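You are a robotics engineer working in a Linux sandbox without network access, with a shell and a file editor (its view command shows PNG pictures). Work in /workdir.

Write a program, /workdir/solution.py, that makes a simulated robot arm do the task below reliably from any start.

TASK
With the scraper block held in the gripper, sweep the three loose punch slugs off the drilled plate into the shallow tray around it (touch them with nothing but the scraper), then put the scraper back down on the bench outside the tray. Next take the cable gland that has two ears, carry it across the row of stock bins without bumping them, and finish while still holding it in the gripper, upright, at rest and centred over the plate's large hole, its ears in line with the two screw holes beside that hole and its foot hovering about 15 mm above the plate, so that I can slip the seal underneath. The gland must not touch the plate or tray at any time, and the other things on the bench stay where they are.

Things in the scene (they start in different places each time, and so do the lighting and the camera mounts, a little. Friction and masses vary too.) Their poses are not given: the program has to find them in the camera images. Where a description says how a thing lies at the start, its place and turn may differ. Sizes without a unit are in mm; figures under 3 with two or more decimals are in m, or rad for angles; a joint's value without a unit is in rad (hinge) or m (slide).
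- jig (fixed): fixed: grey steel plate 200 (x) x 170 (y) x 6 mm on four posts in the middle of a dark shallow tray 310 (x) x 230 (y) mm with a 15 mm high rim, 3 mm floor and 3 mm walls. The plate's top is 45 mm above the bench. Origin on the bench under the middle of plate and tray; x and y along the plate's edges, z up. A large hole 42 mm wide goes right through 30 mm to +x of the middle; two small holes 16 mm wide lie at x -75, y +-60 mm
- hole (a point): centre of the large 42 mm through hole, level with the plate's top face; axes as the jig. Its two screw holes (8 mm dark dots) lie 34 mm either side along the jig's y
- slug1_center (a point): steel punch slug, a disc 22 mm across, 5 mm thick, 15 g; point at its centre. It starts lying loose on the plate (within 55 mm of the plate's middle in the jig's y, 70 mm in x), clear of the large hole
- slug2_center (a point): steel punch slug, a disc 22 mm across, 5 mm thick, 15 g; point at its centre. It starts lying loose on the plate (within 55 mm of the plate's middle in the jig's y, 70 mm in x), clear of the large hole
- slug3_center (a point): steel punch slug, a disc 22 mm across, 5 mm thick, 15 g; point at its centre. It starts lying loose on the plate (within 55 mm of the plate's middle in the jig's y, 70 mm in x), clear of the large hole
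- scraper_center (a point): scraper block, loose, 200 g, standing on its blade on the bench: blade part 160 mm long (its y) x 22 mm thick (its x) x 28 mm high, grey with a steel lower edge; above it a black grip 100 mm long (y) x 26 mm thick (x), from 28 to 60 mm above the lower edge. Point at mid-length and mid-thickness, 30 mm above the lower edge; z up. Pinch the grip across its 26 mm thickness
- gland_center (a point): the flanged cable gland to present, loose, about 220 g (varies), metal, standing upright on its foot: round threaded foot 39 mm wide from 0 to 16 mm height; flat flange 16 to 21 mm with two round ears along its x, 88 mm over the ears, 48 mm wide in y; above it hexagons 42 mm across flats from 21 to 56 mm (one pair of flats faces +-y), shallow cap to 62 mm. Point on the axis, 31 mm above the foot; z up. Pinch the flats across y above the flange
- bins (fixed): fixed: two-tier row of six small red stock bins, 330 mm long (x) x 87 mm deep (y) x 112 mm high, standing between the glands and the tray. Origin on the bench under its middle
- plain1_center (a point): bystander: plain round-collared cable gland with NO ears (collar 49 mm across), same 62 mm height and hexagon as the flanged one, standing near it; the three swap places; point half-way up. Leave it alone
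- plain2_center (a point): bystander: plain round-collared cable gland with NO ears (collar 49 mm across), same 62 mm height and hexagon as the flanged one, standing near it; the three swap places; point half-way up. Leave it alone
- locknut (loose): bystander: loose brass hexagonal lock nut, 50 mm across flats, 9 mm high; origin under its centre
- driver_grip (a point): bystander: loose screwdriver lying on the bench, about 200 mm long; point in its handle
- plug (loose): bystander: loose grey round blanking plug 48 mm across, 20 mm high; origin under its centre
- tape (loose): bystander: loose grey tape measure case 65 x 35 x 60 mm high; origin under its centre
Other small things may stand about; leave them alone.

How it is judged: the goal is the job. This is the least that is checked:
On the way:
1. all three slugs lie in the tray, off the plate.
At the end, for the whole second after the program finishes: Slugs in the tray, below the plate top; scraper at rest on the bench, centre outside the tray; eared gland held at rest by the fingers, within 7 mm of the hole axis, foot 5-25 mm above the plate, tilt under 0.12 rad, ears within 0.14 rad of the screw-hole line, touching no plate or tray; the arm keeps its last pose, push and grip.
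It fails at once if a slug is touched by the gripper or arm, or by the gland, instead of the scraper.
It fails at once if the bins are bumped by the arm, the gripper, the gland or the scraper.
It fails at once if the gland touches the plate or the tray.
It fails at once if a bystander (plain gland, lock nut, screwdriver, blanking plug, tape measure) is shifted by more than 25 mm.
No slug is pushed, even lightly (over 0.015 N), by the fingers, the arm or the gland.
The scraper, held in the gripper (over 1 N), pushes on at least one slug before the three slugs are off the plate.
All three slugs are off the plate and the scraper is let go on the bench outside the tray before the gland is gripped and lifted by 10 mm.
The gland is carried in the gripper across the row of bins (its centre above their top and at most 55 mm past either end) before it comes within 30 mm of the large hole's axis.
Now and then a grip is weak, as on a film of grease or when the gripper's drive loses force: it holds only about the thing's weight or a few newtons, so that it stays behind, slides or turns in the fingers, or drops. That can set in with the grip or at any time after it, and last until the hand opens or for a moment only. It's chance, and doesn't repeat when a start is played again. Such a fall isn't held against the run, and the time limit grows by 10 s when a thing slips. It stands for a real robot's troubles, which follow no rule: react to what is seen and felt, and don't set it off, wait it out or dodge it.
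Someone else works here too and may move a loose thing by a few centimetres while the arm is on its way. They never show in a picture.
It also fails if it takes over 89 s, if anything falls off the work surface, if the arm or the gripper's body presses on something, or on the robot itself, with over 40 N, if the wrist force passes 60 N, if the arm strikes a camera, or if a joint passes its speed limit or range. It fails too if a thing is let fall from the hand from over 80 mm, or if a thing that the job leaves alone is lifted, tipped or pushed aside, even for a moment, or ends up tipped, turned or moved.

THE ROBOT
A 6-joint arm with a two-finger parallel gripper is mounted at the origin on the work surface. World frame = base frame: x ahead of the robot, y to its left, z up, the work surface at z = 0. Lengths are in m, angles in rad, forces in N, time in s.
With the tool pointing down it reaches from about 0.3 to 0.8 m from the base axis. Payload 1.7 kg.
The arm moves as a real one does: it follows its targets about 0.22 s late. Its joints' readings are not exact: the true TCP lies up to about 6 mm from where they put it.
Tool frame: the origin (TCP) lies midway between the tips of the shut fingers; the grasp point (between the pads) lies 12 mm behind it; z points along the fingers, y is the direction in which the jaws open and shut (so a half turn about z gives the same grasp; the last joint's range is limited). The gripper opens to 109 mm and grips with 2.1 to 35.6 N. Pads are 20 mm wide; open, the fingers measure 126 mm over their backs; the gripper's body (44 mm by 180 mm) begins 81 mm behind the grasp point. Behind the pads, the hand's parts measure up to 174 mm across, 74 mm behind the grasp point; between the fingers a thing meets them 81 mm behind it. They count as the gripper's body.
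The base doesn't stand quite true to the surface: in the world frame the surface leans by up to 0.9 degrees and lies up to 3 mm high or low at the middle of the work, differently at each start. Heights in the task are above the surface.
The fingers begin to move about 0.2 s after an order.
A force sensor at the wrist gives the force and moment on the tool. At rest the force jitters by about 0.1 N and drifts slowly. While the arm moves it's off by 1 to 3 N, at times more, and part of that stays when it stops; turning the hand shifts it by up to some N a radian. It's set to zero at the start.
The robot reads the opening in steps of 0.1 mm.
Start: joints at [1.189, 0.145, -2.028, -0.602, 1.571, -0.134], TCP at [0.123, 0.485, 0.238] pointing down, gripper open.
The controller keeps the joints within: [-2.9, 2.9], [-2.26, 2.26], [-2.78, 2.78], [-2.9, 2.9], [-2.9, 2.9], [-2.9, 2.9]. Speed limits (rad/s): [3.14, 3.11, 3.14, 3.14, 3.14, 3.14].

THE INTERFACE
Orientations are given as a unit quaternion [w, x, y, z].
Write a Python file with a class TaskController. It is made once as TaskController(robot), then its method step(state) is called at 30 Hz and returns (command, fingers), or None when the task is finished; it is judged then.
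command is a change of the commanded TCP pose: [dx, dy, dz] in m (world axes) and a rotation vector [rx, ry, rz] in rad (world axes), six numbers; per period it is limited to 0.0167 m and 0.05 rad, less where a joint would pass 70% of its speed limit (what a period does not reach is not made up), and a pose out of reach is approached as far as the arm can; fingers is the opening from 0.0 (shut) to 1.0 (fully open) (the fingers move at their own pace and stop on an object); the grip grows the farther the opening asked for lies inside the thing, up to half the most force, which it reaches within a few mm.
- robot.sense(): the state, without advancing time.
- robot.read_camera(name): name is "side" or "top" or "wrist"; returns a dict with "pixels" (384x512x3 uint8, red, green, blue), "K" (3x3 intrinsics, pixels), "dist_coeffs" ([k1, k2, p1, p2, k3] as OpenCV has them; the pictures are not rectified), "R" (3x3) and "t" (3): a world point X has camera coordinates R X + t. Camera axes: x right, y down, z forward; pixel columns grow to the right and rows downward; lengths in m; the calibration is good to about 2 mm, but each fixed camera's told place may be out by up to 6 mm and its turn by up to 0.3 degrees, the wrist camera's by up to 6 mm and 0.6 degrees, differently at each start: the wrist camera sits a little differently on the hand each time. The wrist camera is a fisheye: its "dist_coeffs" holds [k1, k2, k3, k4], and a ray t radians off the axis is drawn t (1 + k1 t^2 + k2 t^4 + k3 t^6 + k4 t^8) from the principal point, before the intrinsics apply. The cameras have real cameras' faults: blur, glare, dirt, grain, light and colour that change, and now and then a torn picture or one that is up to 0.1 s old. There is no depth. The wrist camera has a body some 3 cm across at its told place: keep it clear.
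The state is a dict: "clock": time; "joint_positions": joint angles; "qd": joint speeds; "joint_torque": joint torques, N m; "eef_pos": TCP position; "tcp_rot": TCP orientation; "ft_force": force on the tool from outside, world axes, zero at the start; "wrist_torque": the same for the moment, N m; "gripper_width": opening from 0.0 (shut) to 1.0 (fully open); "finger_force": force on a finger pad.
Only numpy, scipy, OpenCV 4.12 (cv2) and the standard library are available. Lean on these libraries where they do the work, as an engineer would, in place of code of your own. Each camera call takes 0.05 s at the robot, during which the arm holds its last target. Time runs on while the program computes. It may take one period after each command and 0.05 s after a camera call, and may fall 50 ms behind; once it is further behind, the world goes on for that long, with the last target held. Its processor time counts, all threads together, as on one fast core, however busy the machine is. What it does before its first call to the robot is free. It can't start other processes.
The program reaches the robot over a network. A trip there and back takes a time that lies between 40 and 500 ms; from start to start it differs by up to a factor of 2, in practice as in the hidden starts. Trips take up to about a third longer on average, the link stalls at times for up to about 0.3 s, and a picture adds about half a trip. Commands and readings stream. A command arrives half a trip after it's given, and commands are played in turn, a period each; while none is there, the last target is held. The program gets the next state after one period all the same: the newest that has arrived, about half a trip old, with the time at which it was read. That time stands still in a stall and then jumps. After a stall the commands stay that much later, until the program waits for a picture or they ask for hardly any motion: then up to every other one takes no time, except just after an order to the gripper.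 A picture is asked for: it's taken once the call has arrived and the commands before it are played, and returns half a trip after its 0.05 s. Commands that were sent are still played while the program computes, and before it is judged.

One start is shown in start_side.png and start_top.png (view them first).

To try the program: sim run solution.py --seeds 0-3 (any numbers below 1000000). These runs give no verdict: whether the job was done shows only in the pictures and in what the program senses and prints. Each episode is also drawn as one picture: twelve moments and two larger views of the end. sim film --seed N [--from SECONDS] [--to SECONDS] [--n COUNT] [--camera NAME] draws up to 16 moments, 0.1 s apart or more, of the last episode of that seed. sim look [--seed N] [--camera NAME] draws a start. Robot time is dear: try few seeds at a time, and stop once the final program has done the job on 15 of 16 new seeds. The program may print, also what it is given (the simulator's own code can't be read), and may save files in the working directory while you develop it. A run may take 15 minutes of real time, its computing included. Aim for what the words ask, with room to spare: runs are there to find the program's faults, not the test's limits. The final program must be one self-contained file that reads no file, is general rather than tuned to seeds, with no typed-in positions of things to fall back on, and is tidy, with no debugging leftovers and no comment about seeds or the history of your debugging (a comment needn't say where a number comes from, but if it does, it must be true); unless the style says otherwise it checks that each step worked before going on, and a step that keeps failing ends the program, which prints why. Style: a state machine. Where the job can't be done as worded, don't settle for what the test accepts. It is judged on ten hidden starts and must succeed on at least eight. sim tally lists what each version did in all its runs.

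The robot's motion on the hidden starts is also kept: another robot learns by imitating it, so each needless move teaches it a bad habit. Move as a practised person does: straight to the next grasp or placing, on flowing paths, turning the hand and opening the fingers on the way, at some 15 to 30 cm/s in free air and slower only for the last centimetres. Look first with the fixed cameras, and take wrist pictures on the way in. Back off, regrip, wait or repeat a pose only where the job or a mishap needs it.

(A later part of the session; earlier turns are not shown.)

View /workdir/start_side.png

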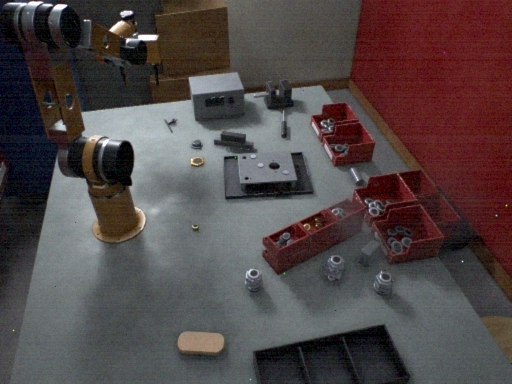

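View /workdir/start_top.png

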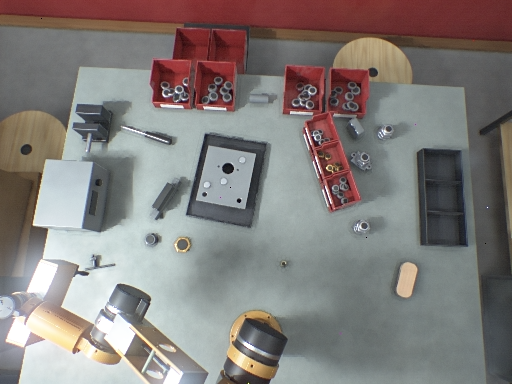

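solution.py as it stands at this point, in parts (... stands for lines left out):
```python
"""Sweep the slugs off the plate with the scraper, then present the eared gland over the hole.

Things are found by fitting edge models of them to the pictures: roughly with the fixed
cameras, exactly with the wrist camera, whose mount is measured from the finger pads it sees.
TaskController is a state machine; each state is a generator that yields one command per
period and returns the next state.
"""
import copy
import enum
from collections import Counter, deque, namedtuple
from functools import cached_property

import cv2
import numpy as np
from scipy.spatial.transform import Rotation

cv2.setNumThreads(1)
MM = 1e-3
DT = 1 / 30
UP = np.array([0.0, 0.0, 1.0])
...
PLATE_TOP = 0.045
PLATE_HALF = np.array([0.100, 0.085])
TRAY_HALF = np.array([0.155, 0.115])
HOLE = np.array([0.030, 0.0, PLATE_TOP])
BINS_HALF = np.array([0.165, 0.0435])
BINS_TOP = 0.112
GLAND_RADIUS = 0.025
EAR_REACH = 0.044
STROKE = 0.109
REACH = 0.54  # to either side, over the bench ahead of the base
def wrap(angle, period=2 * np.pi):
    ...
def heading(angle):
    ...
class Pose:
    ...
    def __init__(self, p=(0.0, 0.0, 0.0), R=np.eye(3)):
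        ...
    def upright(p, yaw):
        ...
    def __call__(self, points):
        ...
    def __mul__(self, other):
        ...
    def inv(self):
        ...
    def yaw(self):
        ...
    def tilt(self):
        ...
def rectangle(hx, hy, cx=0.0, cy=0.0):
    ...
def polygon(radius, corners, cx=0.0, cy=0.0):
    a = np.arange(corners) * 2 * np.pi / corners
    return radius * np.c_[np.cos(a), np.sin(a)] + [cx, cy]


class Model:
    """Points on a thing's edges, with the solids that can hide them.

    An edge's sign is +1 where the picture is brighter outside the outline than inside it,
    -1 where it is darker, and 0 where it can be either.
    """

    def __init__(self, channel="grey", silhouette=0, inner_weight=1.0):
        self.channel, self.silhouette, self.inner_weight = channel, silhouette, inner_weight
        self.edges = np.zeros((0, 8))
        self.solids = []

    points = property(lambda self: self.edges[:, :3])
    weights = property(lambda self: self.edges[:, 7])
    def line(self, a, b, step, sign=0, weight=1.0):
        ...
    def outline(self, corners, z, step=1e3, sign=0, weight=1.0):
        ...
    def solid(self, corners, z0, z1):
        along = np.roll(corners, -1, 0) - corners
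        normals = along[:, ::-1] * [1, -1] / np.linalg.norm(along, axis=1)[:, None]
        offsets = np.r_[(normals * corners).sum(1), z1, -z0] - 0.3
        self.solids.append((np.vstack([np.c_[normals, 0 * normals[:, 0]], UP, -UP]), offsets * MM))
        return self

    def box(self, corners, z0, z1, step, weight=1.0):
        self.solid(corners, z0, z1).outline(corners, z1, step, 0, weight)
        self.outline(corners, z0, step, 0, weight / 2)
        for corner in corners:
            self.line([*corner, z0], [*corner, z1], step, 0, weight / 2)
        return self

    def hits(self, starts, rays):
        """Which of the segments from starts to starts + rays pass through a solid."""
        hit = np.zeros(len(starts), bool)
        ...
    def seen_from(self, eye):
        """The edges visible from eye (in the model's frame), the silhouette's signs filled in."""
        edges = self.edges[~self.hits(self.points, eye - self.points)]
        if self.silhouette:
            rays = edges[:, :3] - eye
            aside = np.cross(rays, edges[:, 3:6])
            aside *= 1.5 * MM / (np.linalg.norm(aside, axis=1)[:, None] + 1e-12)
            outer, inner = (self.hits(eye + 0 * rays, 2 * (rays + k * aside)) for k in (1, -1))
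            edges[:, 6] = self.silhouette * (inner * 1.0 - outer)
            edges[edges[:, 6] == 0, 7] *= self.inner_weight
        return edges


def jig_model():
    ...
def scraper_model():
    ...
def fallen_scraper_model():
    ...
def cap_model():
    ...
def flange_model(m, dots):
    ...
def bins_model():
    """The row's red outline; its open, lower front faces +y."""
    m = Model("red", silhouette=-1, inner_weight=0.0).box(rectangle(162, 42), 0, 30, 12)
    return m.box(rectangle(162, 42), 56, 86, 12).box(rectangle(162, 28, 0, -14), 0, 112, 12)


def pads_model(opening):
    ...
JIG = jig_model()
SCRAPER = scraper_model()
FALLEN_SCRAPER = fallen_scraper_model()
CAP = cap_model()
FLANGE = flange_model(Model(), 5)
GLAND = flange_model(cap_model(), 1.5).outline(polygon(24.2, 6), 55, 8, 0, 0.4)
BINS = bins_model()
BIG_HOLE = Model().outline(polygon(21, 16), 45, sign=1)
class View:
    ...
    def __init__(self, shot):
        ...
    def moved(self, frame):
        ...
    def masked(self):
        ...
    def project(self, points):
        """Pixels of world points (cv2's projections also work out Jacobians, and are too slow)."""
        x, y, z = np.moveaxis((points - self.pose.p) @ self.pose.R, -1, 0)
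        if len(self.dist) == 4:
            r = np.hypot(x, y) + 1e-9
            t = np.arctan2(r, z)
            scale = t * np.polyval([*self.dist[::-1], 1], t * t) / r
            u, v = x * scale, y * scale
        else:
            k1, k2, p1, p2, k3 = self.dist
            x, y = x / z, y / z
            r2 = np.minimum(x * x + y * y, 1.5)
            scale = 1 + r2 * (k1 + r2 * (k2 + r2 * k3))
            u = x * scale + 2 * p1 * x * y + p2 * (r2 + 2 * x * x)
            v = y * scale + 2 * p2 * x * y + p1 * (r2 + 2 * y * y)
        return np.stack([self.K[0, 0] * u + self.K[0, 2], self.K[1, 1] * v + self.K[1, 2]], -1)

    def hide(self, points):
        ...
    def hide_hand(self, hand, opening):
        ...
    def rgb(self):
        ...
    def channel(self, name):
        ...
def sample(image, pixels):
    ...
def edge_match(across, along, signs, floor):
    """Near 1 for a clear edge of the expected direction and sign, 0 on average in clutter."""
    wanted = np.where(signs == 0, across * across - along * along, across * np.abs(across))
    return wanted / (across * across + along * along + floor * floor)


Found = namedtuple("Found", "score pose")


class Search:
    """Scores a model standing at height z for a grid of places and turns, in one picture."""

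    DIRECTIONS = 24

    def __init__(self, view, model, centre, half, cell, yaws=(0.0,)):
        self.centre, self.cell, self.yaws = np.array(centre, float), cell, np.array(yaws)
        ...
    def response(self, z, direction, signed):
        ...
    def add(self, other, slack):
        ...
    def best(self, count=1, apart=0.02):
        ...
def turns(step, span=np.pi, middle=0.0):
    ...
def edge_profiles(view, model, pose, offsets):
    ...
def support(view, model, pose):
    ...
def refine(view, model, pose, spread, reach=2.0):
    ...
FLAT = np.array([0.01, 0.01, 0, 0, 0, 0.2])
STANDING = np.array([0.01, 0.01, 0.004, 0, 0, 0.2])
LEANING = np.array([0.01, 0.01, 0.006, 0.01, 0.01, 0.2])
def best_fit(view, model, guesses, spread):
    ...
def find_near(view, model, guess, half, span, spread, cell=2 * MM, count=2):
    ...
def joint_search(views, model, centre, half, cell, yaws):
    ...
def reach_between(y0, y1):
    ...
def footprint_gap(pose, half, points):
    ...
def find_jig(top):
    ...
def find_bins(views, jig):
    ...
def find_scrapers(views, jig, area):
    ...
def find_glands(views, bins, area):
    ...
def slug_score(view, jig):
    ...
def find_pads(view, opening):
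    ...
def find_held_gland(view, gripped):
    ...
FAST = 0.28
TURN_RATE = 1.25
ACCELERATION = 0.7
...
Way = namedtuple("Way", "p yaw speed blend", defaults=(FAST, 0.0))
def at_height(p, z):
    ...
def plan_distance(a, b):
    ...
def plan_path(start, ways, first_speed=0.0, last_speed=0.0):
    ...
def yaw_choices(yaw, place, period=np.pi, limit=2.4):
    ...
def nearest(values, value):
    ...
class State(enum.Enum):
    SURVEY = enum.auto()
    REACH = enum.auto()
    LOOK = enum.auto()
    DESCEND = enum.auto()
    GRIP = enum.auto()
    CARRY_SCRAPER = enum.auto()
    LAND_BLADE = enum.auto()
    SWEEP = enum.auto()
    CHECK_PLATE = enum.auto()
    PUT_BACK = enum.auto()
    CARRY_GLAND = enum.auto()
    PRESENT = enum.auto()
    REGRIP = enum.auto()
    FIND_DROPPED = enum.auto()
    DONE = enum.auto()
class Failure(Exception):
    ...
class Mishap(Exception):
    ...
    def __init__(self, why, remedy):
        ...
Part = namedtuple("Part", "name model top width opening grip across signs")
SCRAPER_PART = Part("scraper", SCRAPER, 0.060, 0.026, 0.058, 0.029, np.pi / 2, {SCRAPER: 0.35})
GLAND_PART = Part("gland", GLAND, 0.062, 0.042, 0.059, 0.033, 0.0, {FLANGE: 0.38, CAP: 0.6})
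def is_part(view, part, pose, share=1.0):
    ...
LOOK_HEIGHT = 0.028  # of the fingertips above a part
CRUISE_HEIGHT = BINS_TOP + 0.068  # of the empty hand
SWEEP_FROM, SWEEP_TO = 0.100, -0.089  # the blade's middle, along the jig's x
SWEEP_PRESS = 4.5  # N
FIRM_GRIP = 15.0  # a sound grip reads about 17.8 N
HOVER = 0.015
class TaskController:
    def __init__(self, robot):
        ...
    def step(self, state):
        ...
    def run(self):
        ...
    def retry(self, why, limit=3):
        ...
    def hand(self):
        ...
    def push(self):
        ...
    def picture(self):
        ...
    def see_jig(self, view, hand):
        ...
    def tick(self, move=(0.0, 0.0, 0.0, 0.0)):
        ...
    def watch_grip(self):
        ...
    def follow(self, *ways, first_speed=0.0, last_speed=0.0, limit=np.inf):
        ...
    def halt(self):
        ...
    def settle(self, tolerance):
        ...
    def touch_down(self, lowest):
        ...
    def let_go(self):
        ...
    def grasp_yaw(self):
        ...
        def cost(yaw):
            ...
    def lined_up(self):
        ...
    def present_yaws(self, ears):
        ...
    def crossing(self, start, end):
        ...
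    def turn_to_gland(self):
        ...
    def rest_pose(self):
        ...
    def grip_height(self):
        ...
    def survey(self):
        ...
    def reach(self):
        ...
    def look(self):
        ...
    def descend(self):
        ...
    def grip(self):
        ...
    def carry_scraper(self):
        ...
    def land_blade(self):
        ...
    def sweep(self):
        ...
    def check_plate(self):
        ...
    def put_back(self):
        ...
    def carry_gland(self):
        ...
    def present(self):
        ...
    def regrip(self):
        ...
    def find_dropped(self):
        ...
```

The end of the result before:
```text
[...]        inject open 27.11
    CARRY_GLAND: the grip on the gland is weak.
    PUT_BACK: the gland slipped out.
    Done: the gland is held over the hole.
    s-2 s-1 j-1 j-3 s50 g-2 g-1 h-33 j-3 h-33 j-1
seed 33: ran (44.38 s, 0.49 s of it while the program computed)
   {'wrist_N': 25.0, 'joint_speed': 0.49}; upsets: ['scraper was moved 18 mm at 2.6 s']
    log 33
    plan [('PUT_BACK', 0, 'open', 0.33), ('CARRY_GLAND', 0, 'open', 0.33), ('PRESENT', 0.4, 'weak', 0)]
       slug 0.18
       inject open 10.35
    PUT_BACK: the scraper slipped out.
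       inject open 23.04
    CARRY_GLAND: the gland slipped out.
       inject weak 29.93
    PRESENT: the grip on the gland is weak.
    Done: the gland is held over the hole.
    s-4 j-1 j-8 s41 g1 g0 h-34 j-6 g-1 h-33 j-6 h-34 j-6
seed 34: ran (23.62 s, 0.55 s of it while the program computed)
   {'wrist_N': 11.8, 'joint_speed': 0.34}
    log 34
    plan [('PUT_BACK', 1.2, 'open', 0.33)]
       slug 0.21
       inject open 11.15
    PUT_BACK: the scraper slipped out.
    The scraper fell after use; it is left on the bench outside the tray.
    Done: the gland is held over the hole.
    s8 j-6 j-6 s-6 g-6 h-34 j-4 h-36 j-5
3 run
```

```bash
cd /workdir/dev; python3 - <<'E'
s=open('vis.py').read()
def R(a,b):
    global s
    assert s.count(a)==1,a
    s=s.replace(a,b)
R('''    An edge's sign is +1 where the picture is brighter outside the outline than inside it,
    -1 where it is darker, and 0 where it can be either.
''','''    A row of edges holds a point, the edge's direction there, a sign and a weight. The sign is
    +1 where the picture is brighter outside the outline than inside it, -1 where it is darker,
    and 0 where it can be either. With silhouette given, only the edges that form the thing's
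    silhouette count, and they take that sign.
''')
R('silhouette=0, inner_weight=1.0):\n        self.channel, self.silhouette, self.inner_weight = channel, silhouette, inner_weight','silhouette=0):\n        self.channel, self.silhouette = channel, silhouette')
R("edges[edges[:, 6] == 0, 7] *= self.inner_weight","edges[edges[:, 6] == 0, 7] = 0")
R(", silhouette=-1, inner_weight=0.0)",", silhouette=-1)")
R('''    def box(self, corners, z0, z1, step, weight=1.0):
        self.solid(corners, z0, z1).outline(corners, z1, step, 0, weight)
        self.outline(corners, z0, step, 0, weight / 2)
        for corner in corners:
            self.line([*corner, z0], [*corner, z1], step, 0, weight / 2)''','''    def box(self, corners, z0, z1, step):
        self.solid(corners, z0, z1).outline(corners, z1, step).outline(corners, z0, step, 0, 0.5)
        for corner in corners:
            self.line([*corner, z0], [*corner, z1], step, 0, 0.5)''')
R("Scores a model standing at height z for a grid of places and turns, in one picture.","Scores an upright model for a level grid of places and a set of yaws, in one picture.")
R("Pixels of world points (cv2's projections also work out Jacobians, and are too slow).","Pixels of world points, given in an array of any shape.")
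R("""TaskController is a state machine; each state is a generator that yields one command per
period and returns the next state.""","""TaskController is a state machine; each state is a generator that yields one command per
period and returns the next state:

    SURVEY > REACH > LOOK > DESCEND > GRIP > CARRY_SCRAPER > LAND_BLADE > SWEEP > CHECK_PLATE
    > PUT_BACK > REACH > LOOK > DESCEND > GRIP > CARRY_GLAND > PRESENT > DONE

A weak grip leads to REGRIP or PUT_BACK, a lost part to FIND_DROPPED.""")
open('vis.py','w').write(s)
E
cd /workdir; cat dev/vis.py dev/ctl.py > solution.py; wc -l solution.py; sed -n '/^def support/,/^# -* paths/p' solution.py | head -90; python3 - <<'E'
import ast,re
src=open('/workdir/solution.py').read(); t=ast.parse(src)
for n in ast.walk(t):
    names=[n.name] if isinstance(n,(ast.FunctionDef,ast.ClassDef)) else [x.id for x in n.targets if isinstance(x,ast.Name)] if isinstance(n,ast.Assign) else []
    for k in names:
        if len(re.findall(r'\b'+k+r'\b',src))<2: print('unused?',k)
E
sim run solution.py --seeds 100-107 | grep -v -e drawn -e printed | sed 's/peaks (forces.*limit)://'; sim tally | tail -8
```

```text
1197 solution.py
def support(view, model, pose):
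    """How much of the model's edges the picture shows at this pose, up to 1."""
    profiles = edge_profiles(view, model, pose, np.array([-0.5, 0.0, 0.5]))
    if profiles is None:
        return 0.0
    edges, across, along, _ = profiles
    match = edge_match(across, along, edges[:, 6:7], view.channel(model.channel)[2]).max(1)
    return match @ edges[:, 7] / max(edges[:, 7].sum(), 0.25 * model.weights.sum())


def refine(view, model, pose, spread, reach=2.0):
    """Fits the pose to the edges within reach (pixels); spread is the prior's six deviations."""
    prior = 1 / np.maximum(spread, 1e-6) ** 2
    moved = np.zeros(6)
    offsets = np.arange(-2 * reach - 1, 2 * reach + 1.1, 0.5)
    for widths in (np.geomspace(reach, 1.0, 8), np.geomspace(1.0, 0.6, 5)):
        profiles = edge_profiles(view, model, pose, offsets)
        if profiles is None:
            break
        edges, across, along, jacobian = profiles
        size = np.abs(across)
        left, mid, right = size[:, :-2], size[:, 1:-1], size[:, 2:]
        places = offsets[1:-1] + 0.25 * (left - right) / np.minimum(left - 2 * mid + right, -1e-9)
        match = edge_match(across, along, edges[:, 6:7], view.channel(model.channel)[2])[:, 1:-1]
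        match = np.maximum(match, 0) ** 2 * ((mid > left) & (mid >= right))
        step = np.zeros(6)
        for width in widths:
            share = match * np.exp(-0.5 * ((places - (jacobian @ step)[:, None]) / width) ** 2)
            share *= edges[:, 7:8] / (share.sum(1, keepdims=True) + 0.15) / width ** 2
            step = np.linalg.solve(jacobian.T * share.sum(1) @ jacobian + np.diag(prior),
                                   jacobian.T @ (share * places).sum(1) - prior * moved)
        moved += step
        pose = Pose(pose.p + step[:3], Rotation.from_rotvec(step[3:]).as_matrix() @ pose.R)
    return pose


# Priors for refine: on the bench at a known height, at a height to be measured, and leaning too.
FLAT = np.array([0.01, 0.01, 0, 0, 0, 0.2])
STANDING = np.array([0.01, 0.01, 0.004, 0, 0, 0.2])
LEANING = np.array([0.01, 0.01, 0.006, 0.01, 0.01, 0.2])


def best_fit(view, model, guesses, spread):
    fits = [refine(view, model, pose, spread) for pose in guesses]
    return max((Found(support(view, model, pose), pose) for pose in fits), key=lambda f: f.score)


def find_near(view, model, guess, half, span, spread, cell=2 * MM, count=2):
    """The best fit within half of the guess's place and span / 2 of its turn."""
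    step = 1.3 * cell / np.linalg.norm(model.points[:, :2], axis=1).max()
    search = Search(view, model, guess.p, half, cell, turns(step, span, guess.yaw))
    return best_fit(view, model, [f.pose for f in search.best(count, 3 * cell)], spread)


def joint_search(views, model, centre, half, cell, yaws):
    search = Search(views[0], model, centre, half, cell, yaws)
    for view in views[1:]:
        search.add(Search(view, model, centre, half, cell, yaws), 8 * MM)
    return search


# ---------------------------------------------------------------- finding the things

def reach_between(y0, y1):
    """Centre and half size of the bench within the arm's reach between two values of y."""
    return (0.52, (y0 + y1) / 2, 0.0), (0.28, abs(y1 - y0) / 2)


def footprint_gap(pose, half, points):
    """Distance in plan from points to a rectangle round pose; 0 inside it."""
    return np.linalg.norm(np.maximum(np.abs(pose.inv(points)[..., :2]) - half, 0), axis=-1)


def find_jig(top):
    """Tries the whole jig, at every turn, on each dark spot the size of its large hole."""
    guesses = []
    for _, hole in Search(top, BIG_HOLE, *reach_between(-REACH_ASIDE, REACH_ASIDE), 4 * MM).best(4):
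        poses = [Pose.upright(hole.p - HOLE[0] * heading(a), a) for a in turns(0.06, 2 * np.pi)]
        guesses.append(max(poses, key=lambda pose: support(top, JIG, pose)))
        found = best_fit(top, JIG, guesses, FLAT)
        if found.score > 0.8:
            break
    return found


def find_bins(views, jig):
    """The row stands alongside the tray, to its right or to its left."""
    fits = [joint_search(views, BINS, jig.p - 0.29 * heading(way + np.pi / 2), 0.24, 6 * MM,
                         turns(0.05, 1.5, way)).best()[0] for way in (0.0, np.pi)]
    return best_fit(views[0], BINS, [max(fits, key=lambda f: f.score).pose], FLAT)
unused? __call__
unused? __mul__
unused? survey
unused? descend
unused? carry_scraper
unused? land_blade
unused? sweep
unused? check_plate
unused? put_back
unused? carry_gland
unused? find_dropped
seed 100: ran (25.19 s, 0.47 s of it while the program computed)
   {'wrist_N': 14.68, 'joint_speed': 0.32}
    CARRY_GLAND: the grip on the gland is weak.
    Done: the gland is held over the hole.
seed 101: ran (24.73 s, 0.41 s of it while the program computed)
   {'wrist_N': 14.75, 'joint_speed': 0.38}
    Done: the gland is held over the hole.
seed 102: ran (26.05 s, 0.42 s of it while the program computed)
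   {'wrist_N': 16.86, 'joint_speed': 0.4}; upsets: ['scraper was moved 26 mm at 2.4 s']
    Done: the gland is held over the hole.
seed 103: ran (23.83 s, 0.43 s of it while the program computed)
   {'wrist_N': 13.2, 'joint_speed': 0.47}; upsets: ['scraper was moved 18 mm at 2.3 s']
    Done: the gland is held over the hole.
seed 104: ran (24.15 s, 0.38 s of it while the program computed)
   {'wrist_N': 16.51, 'joint_speed': 0.48}
    Done: the gland is held over the hole.
seed 105: ran (25.52 s, 0.39 s of it while the program computed)
   {'wrist_N': 18.09, 'joint_speed': 0.46}; upsets: ['scraper was moved 29 mm at 2.5 s']
    Done: the gland is held over the hole.
seed 106: ran (26.16 s, 0.38 s of it while the program computed)
   {'wrist_N': 13.71, 'joint_speed': 0.36}
    CARRY_GLAND: the grip on the gland is weak.
    Done: the gland is held over the hole.
seed 107: ran (24.04 s, 0.42 s of it while the program computed)
   {'wrist_N': 16.55, 'joint_speed': 0.46}
    Done: the gland is held over the hole.
8 run
version 2, dev/tour.py: 1 runs, on seeds 0; peak wrist force 1 N, highest fall 0 mm, largest shift of a thing to be left alone 0 mm
version 3, dev/try.py: 2 runs, on seeds 0-1; peak wrist force 11 N, highest fall 14 mm, largest shift of a thing to be left alone 0 mm
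version 4, dev/try.py: 8 runs, on seeds 2-9; peak wrist force 21 N, highest fall 20 mm, largest shift of a thing to be left alone 0 mm
version 5, dev/try.py: 6 runs, on seeds 10-15; peak wrist force 29 N, highest fall 18 mm, largest shift of a thing to be left alone 0 mm
version 6, dev/try.py: 12 runs, on seeds 16-27; peak wrist force 21 N, highest fall 20 mm, largest shift of a thing to be left alone 0 mm
version 7, dev/try.py: 4 runs, on seeds 28-31; peak wrist force 18 N, highest fall 74 mm, largest shift of a thing to be left alone 0 mm
version 8, dev/try.py: 3 runs, on seeds 32-34; peak wrist force 25 N, highest fall 70 mm, largest shift of a thing to be left alone 0 mm
version 9, solution.py as it stands: 8 runs, on seeds 100-107; peak wrist force 18 N, highest fall 20 mm, largest shift of a thing to be left alone 0 mm
```

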